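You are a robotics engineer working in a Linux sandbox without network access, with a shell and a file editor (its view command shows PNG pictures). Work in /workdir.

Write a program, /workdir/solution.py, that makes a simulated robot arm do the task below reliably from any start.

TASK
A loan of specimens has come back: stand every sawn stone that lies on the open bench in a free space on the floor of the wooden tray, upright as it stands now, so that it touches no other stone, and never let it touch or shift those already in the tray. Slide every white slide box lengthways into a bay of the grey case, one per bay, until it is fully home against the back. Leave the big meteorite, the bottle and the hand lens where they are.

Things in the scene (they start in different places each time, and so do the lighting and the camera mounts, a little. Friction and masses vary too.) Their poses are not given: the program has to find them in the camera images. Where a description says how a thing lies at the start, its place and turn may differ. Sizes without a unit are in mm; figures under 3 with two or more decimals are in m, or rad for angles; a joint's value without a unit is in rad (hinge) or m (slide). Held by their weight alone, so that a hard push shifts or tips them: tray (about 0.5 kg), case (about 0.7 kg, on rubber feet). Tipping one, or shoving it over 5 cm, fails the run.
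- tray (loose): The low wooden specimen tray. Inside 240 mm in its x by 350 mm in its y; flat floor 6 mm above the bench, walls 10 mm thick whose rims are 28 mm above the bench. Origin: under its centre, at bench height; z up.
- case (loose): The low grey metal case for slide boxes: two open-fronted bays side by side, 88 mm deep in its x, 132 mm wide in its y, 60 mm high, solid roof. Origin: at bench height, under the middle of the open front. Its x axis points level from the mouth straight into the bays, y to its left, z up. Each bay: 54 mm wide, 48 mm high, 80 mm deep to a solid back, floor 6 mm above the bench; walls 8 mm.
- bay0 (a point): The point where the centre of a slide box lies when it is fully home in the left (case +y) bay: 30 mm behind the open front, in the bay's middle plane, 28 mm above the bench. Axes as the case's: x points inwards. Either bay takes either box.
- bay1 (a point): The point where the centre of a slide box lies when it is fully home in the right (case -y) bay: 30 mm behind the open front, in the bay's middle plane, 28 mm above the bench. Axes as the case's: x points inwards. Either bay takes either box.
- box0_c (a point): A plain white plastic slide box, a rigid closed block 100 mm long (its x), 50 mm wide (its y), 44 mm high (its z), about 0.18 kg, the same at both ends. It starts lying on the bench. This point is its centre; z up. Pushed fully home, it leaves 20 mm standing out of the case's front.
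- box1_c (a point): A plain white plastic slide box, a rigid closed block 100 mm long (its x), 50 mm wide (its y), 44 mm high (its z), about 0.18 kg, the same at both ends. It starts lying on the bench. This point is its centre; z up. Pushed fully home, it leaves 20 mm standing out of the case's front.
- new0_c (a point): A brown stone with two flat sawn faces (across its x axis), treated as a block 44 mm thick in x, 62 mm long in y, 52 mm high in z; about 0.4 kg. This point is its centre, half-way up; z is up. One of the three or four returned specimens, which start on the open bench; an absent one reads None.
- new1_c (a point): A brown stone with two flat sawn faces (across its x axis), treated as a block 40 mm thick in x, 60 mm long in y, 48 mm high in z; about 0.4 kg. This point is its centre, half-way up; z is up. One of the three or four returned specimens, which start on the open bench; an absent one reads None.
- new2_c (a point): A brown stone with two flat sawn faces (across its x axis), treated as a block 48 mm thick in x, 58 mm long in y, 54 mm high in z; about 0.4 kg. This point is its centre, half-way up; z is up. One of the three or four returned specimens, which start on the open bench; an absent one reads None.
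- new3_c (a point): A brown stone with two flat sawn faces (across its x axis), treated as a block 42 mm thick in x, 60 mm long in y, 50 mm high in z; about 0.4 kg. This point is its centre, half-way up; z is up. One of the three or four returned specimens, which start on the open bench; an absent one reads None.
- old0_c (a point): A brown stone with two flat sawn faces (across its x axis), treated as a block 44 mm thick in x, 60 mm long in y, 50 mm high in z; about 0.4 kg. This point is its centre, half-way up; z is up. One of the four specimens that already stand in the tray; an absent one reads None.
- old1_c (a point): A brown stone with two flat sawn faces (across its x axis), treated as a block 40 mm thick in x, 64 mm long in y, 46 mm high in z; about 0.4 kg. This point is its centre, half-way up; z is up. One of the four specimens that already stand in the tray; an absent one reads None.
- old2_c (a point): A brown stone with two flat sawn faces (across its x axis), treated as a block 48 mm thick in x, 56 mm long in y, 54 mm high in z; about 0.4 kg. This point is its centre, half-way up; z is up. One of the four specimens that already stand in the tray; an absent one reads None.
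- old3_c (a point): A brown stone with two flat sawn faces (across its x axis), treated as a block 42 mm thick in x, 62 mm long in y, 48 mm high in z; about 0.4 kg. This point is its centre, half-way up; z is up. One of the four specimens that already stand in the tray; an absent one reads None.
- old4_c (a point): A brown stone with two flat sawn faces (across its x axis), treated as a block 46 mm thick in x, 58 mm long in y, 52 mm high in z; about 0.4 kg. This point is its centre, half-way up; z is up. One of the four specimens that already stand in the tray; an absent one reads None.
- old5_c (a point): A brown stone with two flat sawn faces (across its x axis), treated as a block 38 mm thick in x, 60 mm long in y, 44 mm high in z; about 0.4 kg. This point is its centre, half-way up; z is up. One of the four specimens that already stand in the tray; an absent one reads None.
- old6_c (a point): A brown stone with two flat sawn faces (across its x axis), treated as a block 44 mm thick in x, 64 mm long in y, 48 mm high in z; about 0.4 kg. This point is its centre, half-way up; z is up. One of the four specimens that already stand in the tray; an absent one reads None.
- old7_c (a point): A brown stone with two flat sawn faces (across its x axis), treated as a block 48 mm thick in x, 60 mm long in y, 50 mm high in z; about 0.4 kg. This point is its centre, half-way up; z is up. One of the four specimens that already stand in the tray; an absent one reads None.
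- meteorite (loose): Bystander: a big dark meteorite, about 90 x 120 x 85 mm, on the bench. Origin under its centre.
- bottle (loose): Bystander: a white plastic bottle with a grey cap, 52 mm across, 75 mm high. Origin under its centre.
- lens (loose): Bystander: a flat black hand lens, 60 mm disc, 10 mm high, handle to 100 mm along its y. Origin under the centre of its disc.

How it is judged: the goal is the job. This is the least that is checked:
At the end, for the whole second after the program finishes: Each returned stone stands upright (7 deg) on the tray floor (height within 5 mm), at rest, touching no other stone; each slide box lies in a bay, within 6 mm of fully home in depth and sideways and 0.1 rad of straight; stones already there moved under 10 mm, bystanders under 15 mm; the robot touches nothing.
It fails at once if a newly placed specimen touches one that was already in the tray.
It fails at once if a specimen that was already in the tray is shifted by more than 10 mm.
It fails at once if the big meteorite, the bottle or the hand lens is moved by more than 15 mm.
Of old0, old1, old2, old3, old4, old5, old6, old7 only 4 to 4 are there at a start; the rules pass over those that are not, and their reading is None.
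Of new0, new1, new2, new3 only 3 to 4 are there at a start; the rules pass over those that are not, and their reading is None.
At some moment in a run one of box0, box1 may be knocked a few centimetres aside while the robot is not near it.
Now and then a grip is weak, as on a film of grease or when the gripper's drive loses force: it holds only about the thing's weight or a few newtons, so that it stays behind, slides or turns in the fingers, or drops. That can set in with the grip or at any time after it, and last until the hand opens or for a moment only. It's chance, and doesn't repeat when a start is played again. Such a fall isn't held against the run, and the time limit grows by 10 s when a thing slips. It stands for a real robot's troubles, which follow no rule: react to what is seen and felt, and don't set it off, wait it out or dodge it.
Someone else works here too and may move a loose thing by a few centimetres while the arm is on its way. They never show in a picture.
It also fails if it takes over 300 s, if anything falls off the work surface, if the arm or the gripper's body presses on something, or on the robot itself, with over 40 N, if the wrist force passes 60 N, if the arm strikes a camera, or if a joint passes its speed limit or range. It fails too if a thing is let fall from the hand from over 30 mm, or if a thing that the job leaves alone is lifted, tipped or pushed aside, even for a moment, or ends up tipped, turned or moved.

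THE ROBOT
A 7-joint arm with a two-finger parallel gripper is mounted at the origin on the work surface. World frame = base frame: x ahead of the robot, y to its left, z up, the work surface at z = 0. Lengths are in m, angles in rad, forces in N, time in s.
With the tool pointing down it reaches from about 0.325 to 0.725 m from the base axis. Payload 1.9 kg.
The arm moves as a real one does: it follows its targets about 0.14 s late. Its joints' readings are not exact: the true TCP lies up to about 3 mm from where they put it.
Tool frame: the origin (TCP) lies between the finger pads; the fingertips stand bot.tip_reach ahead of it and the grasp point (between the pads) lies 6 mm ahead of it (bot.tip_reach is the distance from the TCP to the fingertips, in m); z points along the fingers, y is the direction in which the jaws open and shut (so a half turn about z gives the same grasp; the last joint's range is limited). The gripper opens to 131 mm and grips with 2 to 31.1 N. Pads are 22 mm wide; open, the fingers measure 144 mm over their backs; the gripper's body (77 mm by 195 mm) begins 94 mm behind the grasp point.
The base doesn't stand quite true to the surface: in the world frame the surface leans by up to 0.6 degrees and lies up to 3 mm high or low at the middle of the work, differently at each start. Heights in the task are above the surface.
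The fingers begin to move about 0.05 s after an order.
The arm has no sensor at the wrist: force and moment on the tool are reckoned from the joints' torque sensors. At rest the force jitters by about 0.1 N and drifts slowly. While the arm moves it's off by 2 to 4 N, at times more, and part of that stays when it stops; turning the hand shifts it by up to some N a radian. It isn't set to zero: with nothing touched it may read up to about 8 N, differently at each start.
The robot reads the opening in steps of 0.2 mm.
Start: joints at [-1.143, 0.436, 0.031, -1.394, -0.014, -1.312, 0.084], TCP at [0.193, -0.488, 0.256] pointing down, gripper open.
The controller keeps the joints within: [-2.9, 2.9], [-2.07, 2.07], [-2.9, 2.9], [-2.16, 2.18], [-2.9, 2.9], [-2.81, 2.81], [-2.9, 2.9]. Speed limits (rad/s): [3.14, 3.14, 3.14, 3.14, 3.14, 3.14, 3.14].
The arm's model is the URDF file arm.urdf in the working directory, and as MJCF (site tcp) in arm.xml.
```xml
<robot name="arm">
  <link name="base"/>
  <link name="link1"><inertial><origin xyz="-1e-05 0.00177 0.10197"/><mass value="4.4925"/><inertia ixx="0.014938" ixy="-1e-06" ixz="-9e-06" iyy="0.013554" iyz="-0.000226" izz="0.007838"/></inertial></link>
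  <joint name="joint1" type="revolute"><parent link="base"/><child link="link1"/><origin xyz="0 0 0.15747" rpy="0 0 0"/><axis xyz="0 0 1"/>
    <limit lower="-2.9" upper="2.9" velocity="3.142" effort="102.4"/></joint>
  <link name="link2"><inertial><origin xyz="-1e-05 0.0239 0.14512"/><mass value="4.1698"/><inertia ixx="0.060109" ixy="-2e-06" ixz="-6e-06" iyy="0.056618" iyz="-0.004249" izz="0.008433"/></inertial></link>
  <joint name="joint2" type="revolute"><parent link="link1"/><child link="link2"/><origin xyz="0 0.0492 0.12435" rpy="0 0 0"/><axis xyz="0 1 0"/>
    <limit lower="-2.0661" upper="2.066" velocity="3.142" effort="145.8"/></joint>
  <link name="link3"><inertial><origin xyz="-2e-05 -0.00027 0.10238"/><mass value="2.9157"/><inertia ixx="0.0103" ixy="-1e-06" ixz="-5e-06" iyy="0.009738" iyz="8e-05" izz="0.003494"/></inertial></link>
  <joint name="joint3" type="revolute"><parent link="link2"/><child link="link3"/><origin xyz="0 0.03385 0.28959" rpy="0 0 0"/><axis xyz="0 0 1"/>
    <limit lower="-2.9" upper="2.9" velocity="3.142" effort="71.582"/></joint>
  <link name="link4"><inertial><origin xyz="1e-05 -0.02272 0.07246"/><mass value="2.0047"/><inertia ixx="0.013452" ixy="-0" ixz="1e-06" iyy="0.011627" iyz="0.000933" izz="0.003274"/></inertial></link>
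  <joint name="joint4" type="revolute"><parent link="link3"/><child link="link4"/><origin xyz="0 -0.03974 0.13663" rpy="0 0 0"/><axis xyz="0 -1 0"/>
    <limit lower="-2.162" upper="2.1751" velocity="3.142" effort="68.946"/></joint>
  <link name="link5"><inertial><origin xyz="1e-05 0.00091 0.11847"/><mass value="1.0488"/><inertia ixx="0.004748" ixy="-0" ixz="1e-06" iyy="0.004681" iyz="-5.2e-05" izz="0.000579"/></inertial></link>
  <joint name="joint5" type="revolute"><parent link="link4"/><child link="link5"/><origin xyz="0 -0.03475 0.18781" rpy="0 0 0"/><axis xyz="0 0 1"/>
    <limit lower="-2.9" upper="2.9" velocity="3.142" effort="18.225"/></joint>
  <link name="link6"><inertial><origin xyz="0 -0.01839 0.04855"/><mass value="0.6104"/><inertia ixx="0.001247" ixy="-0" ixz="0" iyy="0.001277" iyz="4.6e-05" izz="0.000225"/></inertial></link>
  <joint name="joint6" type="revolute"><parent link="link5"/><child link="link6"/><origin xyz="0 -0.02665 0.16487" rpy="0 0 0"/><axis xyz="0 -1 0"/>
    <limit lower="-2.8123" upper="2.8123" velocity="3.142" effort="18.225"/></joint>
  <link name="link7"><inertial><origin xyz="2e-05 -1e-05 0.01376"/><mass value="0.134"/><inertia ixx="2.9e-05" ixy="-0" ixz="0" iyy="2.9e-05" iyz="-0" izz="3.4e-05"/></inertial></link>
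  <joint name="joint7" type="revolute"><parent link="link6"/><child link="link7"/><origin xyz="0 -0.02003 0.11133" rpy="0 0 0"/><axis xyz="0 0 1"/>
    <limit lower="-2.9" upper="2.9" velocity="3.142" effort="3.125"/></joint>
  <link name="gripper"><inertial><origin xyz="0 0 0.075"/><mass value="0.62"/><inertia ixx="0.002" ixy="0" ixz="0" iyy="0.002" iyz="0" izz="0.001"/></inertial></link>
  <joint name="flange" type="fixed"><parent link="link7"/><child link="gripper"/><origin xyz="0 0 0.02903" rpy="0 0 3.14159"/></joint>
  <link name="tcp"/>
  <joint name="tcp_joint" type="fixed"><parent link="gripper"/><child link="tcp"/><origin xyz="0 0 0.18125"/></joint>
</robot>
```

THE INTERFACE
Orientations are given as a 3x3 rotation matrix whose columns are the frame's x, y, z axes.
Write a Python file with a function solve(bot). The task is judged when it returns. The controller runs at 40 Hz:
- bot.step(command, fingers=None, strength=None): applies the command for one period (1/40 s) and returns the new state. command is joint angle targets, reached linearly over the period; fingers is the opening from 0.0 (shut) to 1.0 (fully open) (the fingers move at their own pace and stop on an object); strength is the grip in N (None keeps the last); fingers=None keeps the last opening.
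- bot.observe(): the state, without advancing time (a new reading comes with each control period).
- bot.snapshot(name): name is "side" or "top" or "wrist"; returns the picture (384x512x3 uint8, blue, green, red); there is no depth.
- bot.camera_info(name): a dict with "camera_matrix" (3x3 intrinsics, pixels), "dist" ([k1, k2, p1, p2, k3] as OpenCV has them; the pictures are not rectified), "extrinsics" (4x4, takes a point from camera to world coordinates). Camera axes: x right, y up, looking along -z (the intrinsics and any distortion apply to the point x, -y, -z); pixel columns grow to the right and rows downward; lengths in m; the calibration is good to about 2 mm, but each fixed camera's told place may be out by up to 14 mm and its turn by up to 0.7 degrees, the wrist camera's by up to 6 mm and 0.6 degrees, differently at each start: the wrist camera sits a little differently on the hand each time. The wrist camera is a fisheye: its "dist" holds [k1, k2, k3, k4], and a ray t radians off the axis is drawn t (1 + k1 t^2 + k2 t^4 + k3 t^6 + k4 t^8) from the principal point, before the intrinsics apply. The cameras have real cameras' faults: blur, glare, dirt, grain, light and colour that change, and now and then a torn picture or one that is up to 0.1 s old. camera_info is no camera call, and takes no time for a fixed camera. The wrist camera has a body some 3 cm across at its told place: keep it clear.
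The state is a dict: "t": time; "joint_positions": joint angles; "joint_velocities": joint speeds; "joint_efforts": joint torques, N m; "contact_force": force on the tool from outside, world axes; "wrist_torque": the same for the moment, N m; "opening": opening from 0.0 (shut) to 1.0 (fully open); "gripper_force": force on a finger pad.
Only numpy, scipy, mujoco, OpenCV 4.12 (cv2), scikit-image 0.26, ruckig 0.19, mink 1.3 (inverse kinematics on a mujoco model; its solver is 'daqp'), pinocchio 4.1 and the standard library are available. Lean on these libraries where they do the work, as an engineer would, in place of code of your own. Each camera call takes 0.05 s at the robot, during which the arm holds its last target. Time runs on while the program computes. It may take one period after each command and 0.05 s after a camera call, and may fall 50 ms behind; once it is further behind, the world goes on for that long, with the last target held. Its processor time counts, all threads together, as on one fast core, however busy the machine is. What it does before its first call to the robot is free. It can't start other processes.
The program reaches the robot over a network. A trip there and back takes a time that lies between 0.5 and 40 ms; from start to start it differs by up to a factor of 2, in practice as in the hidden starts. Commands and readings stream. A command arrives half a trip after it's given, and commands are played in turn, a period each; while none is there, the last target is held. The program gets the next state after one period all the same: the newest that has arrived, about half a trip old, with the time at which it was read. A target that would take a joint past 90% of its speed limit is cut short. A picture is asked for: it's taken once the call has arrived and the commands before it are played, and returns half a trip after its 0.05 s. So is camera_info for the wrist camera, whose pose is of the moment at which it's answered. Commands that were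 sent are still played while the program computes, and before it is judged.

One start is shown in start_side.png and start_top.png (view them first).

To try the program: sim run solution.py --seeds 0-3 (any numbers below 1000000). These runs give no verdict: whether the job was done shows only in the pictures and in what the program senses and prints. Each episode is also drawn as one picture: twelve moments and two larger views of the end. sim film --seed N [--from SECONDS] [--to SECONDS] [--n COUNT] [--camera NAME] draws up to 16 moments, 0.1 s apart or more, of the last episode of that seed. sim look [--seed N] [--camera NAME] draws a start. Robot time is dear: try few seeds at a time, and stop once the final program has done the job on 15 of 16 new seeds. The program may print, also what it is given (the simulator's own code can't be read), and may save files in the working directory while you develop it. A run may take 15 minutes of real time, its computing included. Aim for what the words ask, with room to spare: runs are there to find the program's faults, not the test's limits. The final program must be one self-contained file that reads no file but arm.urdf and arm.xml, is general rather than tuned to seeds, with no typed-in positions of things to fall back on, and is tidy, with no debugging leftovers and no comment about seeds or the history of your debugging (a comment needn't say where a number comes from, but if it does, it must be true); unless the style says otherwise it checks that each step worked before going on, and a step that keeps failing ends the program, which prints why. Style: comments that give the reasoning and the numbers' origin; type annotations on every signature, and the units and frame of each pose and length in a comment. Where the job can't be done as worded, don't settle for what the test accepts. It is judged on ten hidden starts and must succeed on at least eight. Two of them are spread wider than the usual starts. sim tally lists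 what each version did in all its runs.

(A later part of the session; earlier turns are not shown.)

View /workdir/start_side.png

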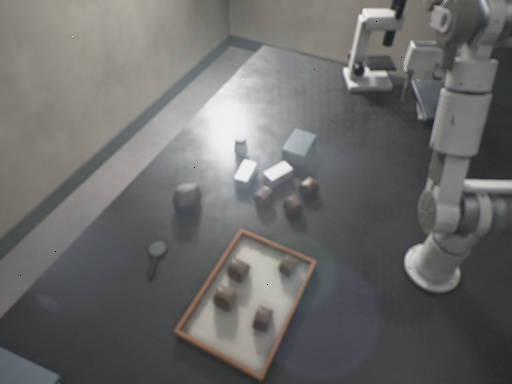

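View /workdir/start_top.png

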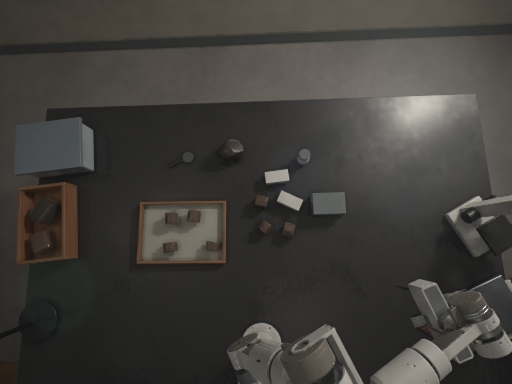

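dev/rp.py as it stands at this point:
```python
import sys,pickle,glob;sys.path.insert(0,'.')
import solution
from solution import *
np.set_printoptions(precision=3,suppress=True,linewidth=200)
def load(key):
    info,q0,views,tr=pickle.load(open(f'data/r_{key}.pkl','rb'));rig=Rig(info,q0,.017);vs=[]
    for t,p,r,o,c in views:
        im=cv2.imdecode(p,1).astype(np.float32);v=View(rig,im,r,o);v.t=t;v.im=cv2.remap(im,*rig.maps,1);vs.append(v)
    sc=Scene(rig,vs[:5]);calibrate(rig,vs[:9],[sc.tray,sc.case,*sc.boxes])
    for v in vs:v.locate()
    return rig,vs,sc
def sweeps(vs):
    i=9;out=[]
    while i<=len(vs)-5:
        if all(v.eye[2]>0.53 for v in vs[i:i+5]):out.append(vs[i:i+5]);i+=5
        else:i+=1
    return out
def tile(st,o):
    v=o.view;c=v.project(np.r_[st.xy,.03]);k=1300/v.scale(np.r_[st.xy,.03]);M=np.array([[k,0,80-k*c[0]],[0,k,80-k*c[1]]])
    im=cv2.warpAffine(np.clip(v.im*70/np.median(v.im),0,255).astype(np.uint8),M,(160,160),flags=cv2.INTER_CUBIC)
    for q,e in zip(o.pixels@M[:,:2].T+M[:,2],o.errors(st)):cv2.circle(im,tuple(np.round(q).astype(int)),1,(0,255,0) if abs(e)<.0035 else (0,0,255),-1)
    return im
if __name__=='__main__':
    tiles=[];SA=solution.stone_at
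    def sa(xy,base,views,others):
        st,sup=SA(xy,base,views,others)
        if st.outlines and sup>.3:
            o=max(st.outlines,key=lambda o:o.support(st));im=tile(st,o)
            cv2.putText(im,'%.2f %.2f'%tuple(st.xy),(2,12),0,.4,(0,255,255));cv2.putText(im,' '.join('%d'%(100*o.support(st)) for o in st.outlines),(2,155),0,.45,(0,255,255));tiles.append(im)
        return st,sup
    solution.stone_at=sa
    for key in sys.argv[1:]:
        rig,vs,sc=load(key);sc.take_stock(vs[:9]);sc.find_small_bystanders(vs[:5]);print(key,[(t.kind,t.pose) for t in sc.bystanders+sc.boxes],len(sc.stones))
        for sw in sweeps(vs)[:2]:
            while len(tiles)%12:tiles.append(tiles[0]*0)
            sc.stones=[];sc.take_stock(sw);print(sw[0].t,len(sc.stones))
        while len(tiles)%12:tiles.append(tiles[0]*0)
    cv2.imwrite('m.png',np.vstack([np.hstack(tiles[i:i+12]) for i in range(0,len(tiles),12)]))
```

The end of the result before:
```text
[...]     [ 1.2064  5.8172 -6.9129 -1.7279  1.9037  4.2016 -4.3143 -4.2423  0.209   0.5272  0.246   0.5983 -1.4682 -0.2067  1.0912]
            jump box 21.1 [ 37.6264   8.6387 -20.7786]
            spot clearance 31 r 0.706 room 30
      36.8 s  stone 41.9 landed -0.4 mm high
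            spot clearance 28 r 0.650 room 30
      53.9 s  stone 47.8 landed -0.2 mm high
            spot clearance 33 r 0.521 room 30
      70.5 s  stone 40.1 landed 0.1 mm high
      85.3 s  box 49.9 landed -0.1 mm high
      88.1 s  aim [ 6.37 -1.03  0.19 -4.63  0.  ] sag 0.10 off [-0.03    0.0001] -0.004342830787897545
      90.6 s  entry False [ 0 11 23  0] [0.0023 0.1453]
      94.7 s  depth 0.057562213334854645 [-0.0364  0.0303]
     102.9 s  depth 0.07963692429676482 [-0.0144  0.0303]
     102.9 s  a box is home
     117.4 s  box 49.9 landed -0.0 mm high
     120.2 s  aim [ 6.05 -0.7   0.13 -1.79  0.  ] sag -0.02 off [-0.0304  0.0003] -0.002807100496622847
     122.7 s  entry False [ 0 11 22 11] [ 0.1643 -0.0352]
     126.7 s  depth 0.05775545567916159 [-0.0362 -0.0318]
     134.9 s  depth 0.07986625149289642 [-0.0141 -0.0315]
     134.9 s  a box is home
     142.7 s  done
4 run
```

```bash
cd /workdir; cat > dev/ends.py <<'E'
import sys,glob,cv2,numpy as np,os
sys.path.insert(0,'dev');from rp import *
ims=[]
for key in sys.argv[1:]:
    info,q0,views,tr=pickle.load(open(f'data/r_{key}.pkl','rb'));rig=Rig(info,q0,.017);rig.correct(views[-1][4])
    vs=[]
    for t,p,r,o,c in views[-5:]:
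        im=cv2.imdecode(p,1).astype(np.float32);v=View(rig,im,r,o);v.im=cv2.remap(im,*rig.maps,1);vs.append(v)
    rig0,_,sc=load(key);row=[]
    for th,R in ((sc.tray,.21),(sc.case,.12)):
        v=max(vs,key=lambda v:sample(v.valid,v.project_flat(th.to_bench(lattice(np.linspace(-.5,.5,9),np.linspace(-.5,.5,9)).reshape(-1,2)*th.size[:2]),.03)).sum()-10*np.linalg.norm(v.eye[:2]-th.xy))
        w=480 if R>.2 else 200;h=360
        sc_=.00088;P=th.to_bench(lattice((np.arange(w)-w/2)*-sc_,(np.arange(h)-h/2)*-sc_)[...,::-1]).reshape(-1,2)
        px=v.project_flat(P,.03).reshape(h,w,2).astype(np.float32);im=cv2.remap(v.im,px[...,0],px[...,1],cv2.INTER_CUBIC)
        row.append(np.clip(im*230/np.percentile(im,98),0,255).astype(np.uint8))
    im=np.hstack(row);cv2.putText(im,key,(5,15),0,.5,(0,255,0));ims.append(im)
while len(ims)%2:ims.append(ims[0]*0)
cv2.imwrite('m.png',np.vstack([np.hstack(ims[i:i+2]) for i in range(0,len(ims),2)]))
E
python dev/ends.py 423626 445794 398000 406544 442831 386598 434522 414498; ls pics | tail -30
```

View /workdir/m.png

```text
film_19_4.png
film_1_1.png
film_22_1.png
film_22_2.png
film_22_3.png
film_23_2.png
film_27_5.png
film_27_6.png
film_27_7.png
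film_27_8.png
film_31_10.png
film_31_11.png
film_31_12.png
film_31_9.png
film_3_1.png
film_3_2.png
film_9_3.png
film_9_4.png
film_9_5.png
film_9_6.png
film_9_7.png
film_9_8.png
look_1.png
look_2.png
look_3.png
look_4.png
look_5.png
look_6.png
look_7.png
look_8.png
```

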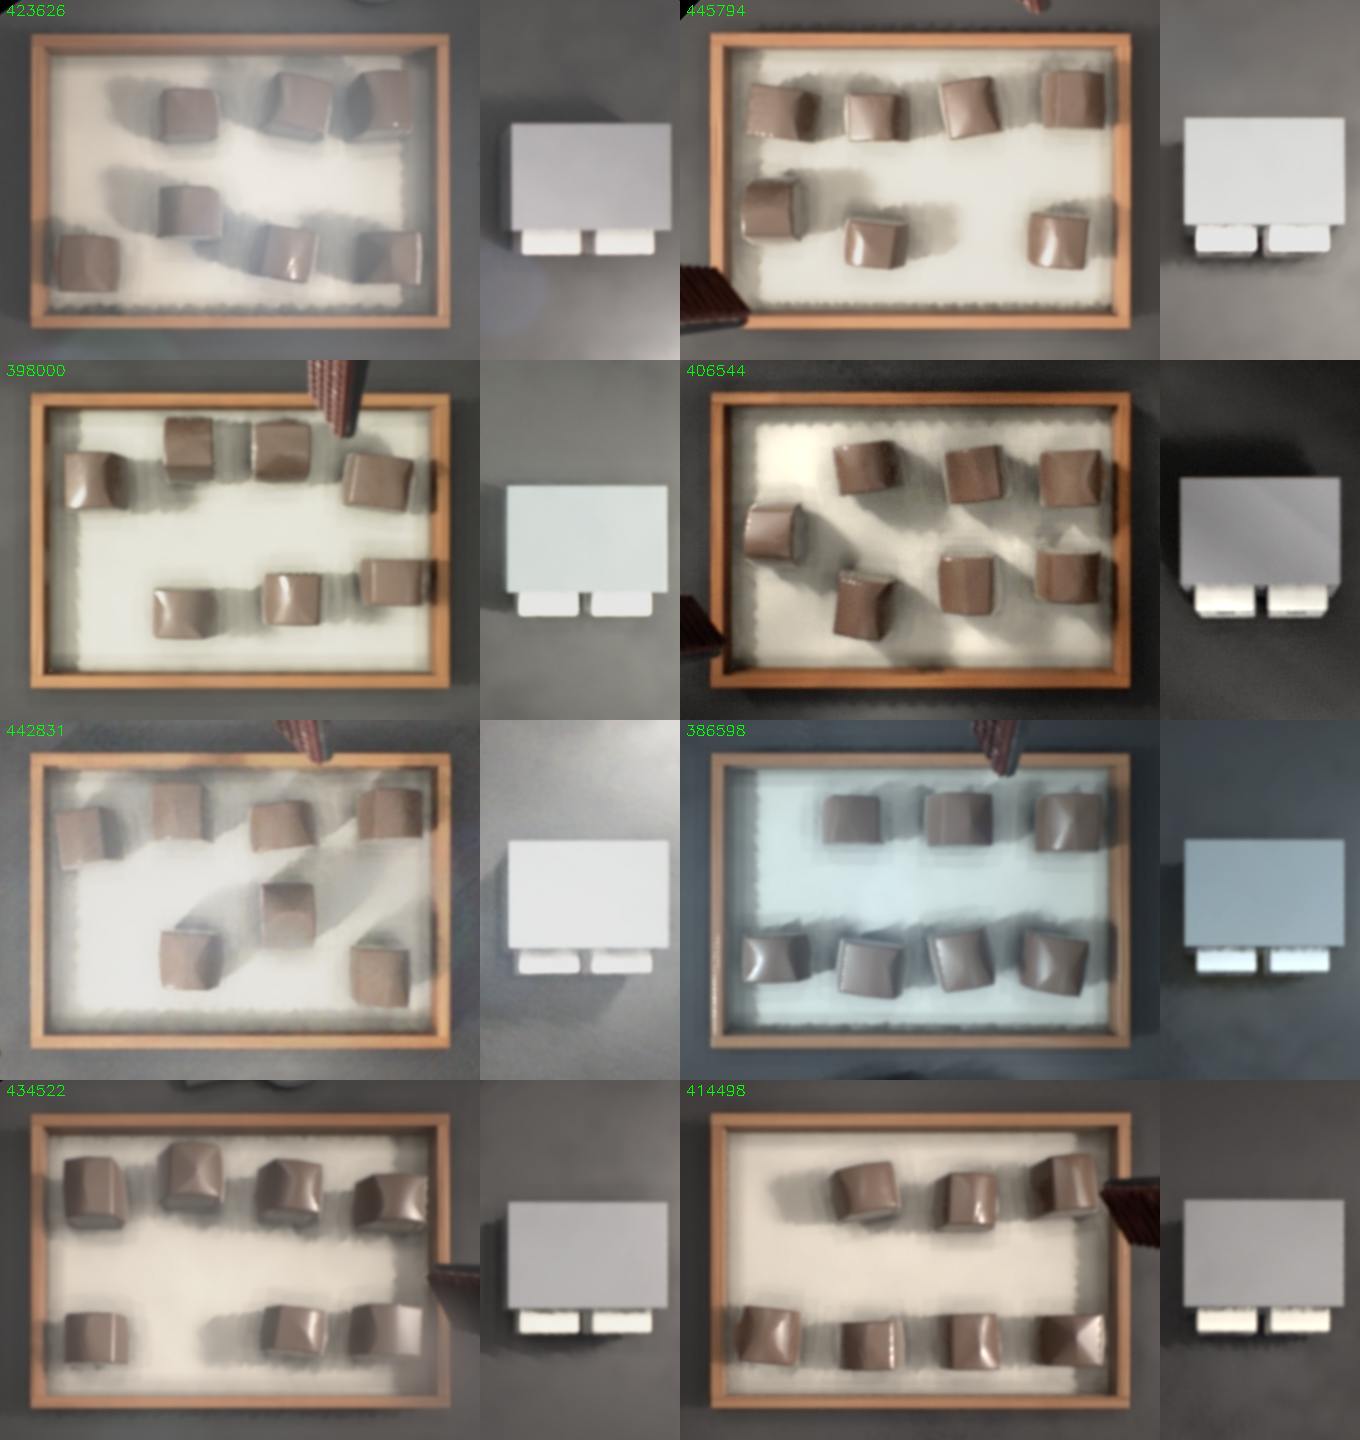

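```bash
cd /workdir; cat > dev/fault1.py <<'E'

_A=Job.approach;_N=Job.next_step;_C=Job.carry;cnt=dict(a=0,n=0,c=0)
def ap(self,t,c):
    g=_A(self,t,c);cnt['a']+=1
    if cnt['a']==1:
        print('FAULT wrong axis');t.pose[2]+=np.pi/2;g=plan_grip(self.scene,t);self.arm.travel(g.hand(t,0))
    return g
def ns(self):
    cnt['n']+=1;sc=self.scene
    if cnt['n']==2:
        print('FAULT crosswise box');return lambda:self.relocate(sc.boxes[0],lambda g:plan_parking(sc,g),True)
    if cnt['n']==3:
        print('FAULT crosswise stone');return lambda:self.relocate([s for s in sc.stones if s.base==0][0],lambda g:plan_parking(sc,g),True)
    return _N(self)
done=set()
def ca(self,g,spot):
    h=_C(self,g,spot);sc=self.scene
    if cnt['n']==4 and 't' not in done:
        done.add('t');print('FAULT tray');sc.shift(sc.tray,sc.tray.pose+(0.02,-0.02,0.05))
    if cnt['n']>4 and g.thing.kind=='box' and 'c' not in done:
        done.add('c');print('FAULT case');sc.shift(sc.case,sc.case.pose+(-0.015,0.02,0.05))
    return h
Job.approach=ap;Job.next_step=ns;Job.carry=ca
E
cat > dev/fault2.py <<'E'

_F=Arm.follow;_G=Arm.set_gap;cnt=dict(c=0)
def fo(self,path,speed,push,stop=None):
    global FULL_GRIP
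    if push==0.6:
        cnt['c']+=1
        if cnt['c'] in (1,3,5,7,9):
            k=[0]
            def st():
                global FULL_GRIP
                k[0]+=1
                if k[0]==22:print('FAULT weak');FULL_GRIP=2.0
                return stop()
            return _F(self,path,speed,push,st)
    return _F(self,path,speed,push,stop)
def sg(self,gap,wait=True):
    global FULL_GRIP
    FULL_GRIP=31.0;_G(self,gap,wait)
Arm.follow=fo;Arm.set_gap=sg
E
cat solution.py dev/fault1.py dev/wrap.py > dev/f1.py; cat solution.py dev/fault2.py dev/wrap.py > dev/f2.py
(sim run dev/f1.py --seeds 4; sim run dev/f2.py --seeds 5) | grep -v -e slide -e pushed -e 'stands in' -e aim -e entry
```

```text
seed 4: ran (207.88 s, 5.42 s of it while the program computed)
  peaks (forces smoothed over 0.04 s; joint_speed as a share of its limit): {'wrist_N': 5.64, 'joint_speed': 0.69}
  printed:
    key 406271
      17.7 s  found 4 stones in the tray, 3 on the bench, and 2 boxes
    [ 1.2611  0.1428 -1.4571 -1.2152  2.5978 -1.458  -1.3996  6.0779  0.5486  0.701   0.0655 -0.2772 -0.9256 -0.2375  0.7205]
    FAULT wrong axis
      27.6 s  that is the stone's length: turning the hand to its sawn faces
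            spot clearance 32 r 0.615 room 30
      41.0 s  stone 39.7 landed -0.2 mm high
    FAULT crosswise box
      47.0 s  setback: there is no room for the fingers beside the box
    FAULT crosswise stone
      68.4 s  stone 57.8 landed 4.2 mm high
            spot clearance 27 r 0.625 room 30
    FAULT tray
            missing tray 80.5
      87.3 s  stone 48.0 landed 0.1 mm high
      87.6 s  setback: the place for the stone is not as it was
            jump tray 97.5 [-20.0091  20.0318 -49.9358]
            spot clearance 27 r 0.625 room 30
     114.7 s  stone 47.8 landed -0.0 mm high
            spot clearance 29 r 0.427 room 30
     132.0 s  stone 43.8 landed 0.0 mm high
    FAULT case
            jump case 144.7 [ 14.81   -20.0466 -47.5487]
     148.9 s  box 49.9 landed 0.4 mm high
     158.5 s  depth 0.057836419286721015 [-0.0362  0.0305]
     166.6 s  depth 0.08021323851080156 [-0.0138  0.0307]
     166.6 s  a box is home
     180.6 s  box 49.9 landed 0.5 mm high
     190.1 s  depth 0.058273773108730366 [-0.0357 -0.0314]
     198.2 s  depth 0.08029721055239238 [-0.0137 -0.0309]
     198.2 s  a box is home
     206.1 s  done
seed 4 drawn, picture: /workdir/pics/film_32_4.png
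1 run
seed 5: ran (230.72 s, 6.87 s of it while the program computed)
  peaks (forces smoothed over 0.04 s; joint_speed as a share of its limit): {'wrist_N': 6.99, 'joint_speed': 0.67}; upsets: ['box1 knocked at 63.3 s']
  printed:
    key 411193
      17.7 s  found 4 stones in the tray, 4 on the bench, and 2 boxes
    [-3.0039  0.4443 -9.2478 -2.7727  4.5439 -0.1939  8.1966 -0.1338 -1.1975 -0.0958 -0.0758  0.7124 -2.0108 -0.4804  0.0862]
            spot clearance 25 r 0.628 room 30
    FAULT weak
      27.9 s  setback: the stone slipped from the fingers
            spot clearance 25 r 0.627 room 30
      51.2 s  stone 39.9 landed 0.3 mm high
            spot clearance 22 r 0.494 room 30
    FAULT weak
      61.7 s  setback: the stone slipped from the fingers
            spot clearance 22 r 0.495 room 30
      85.7 s  stone 41.7 landed 0.4 mm high
            spot clearance 19 r 0.566 room 30
    FAULT weak
      96.5 s  setback: the stone slipped from the fingers
            spot clearance 19 r 0.566 room 30
     120.1 s  stone 48.6 landed 0.3 mm high
            spot clearance 34 r 0.450 room 30
    FAULT weak
     130.7 s  setback: the stone slipped from the fingers
            spot clearance 34 r 0.450 room 30
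     154.5 s  stone 43.8 landed 0.3 mm high
    FAULT weak
     170.7 s  box 49.9 landed -6.0 mm high
     180.8 s  depth 0.05770695357061401 [-0.0363  0.0305]
     188.9 s  depth 0.07979764182836378 [-0.0142  0.0305]
     188.9 s  a box is home
     203.3 s  box 49.9 landed 0.2 mm high
     212.7 s  depth 0.0573133619185172 [-0.0367 -0.0318]
     220.9 s  depth 0.07993288117198002 [-0.0141 -0.0316]
     220.9 s  a box is home
     228.9 s  done
seed 5 drawn, picture: /workdir/pics/film_33_5.png
1 run
```

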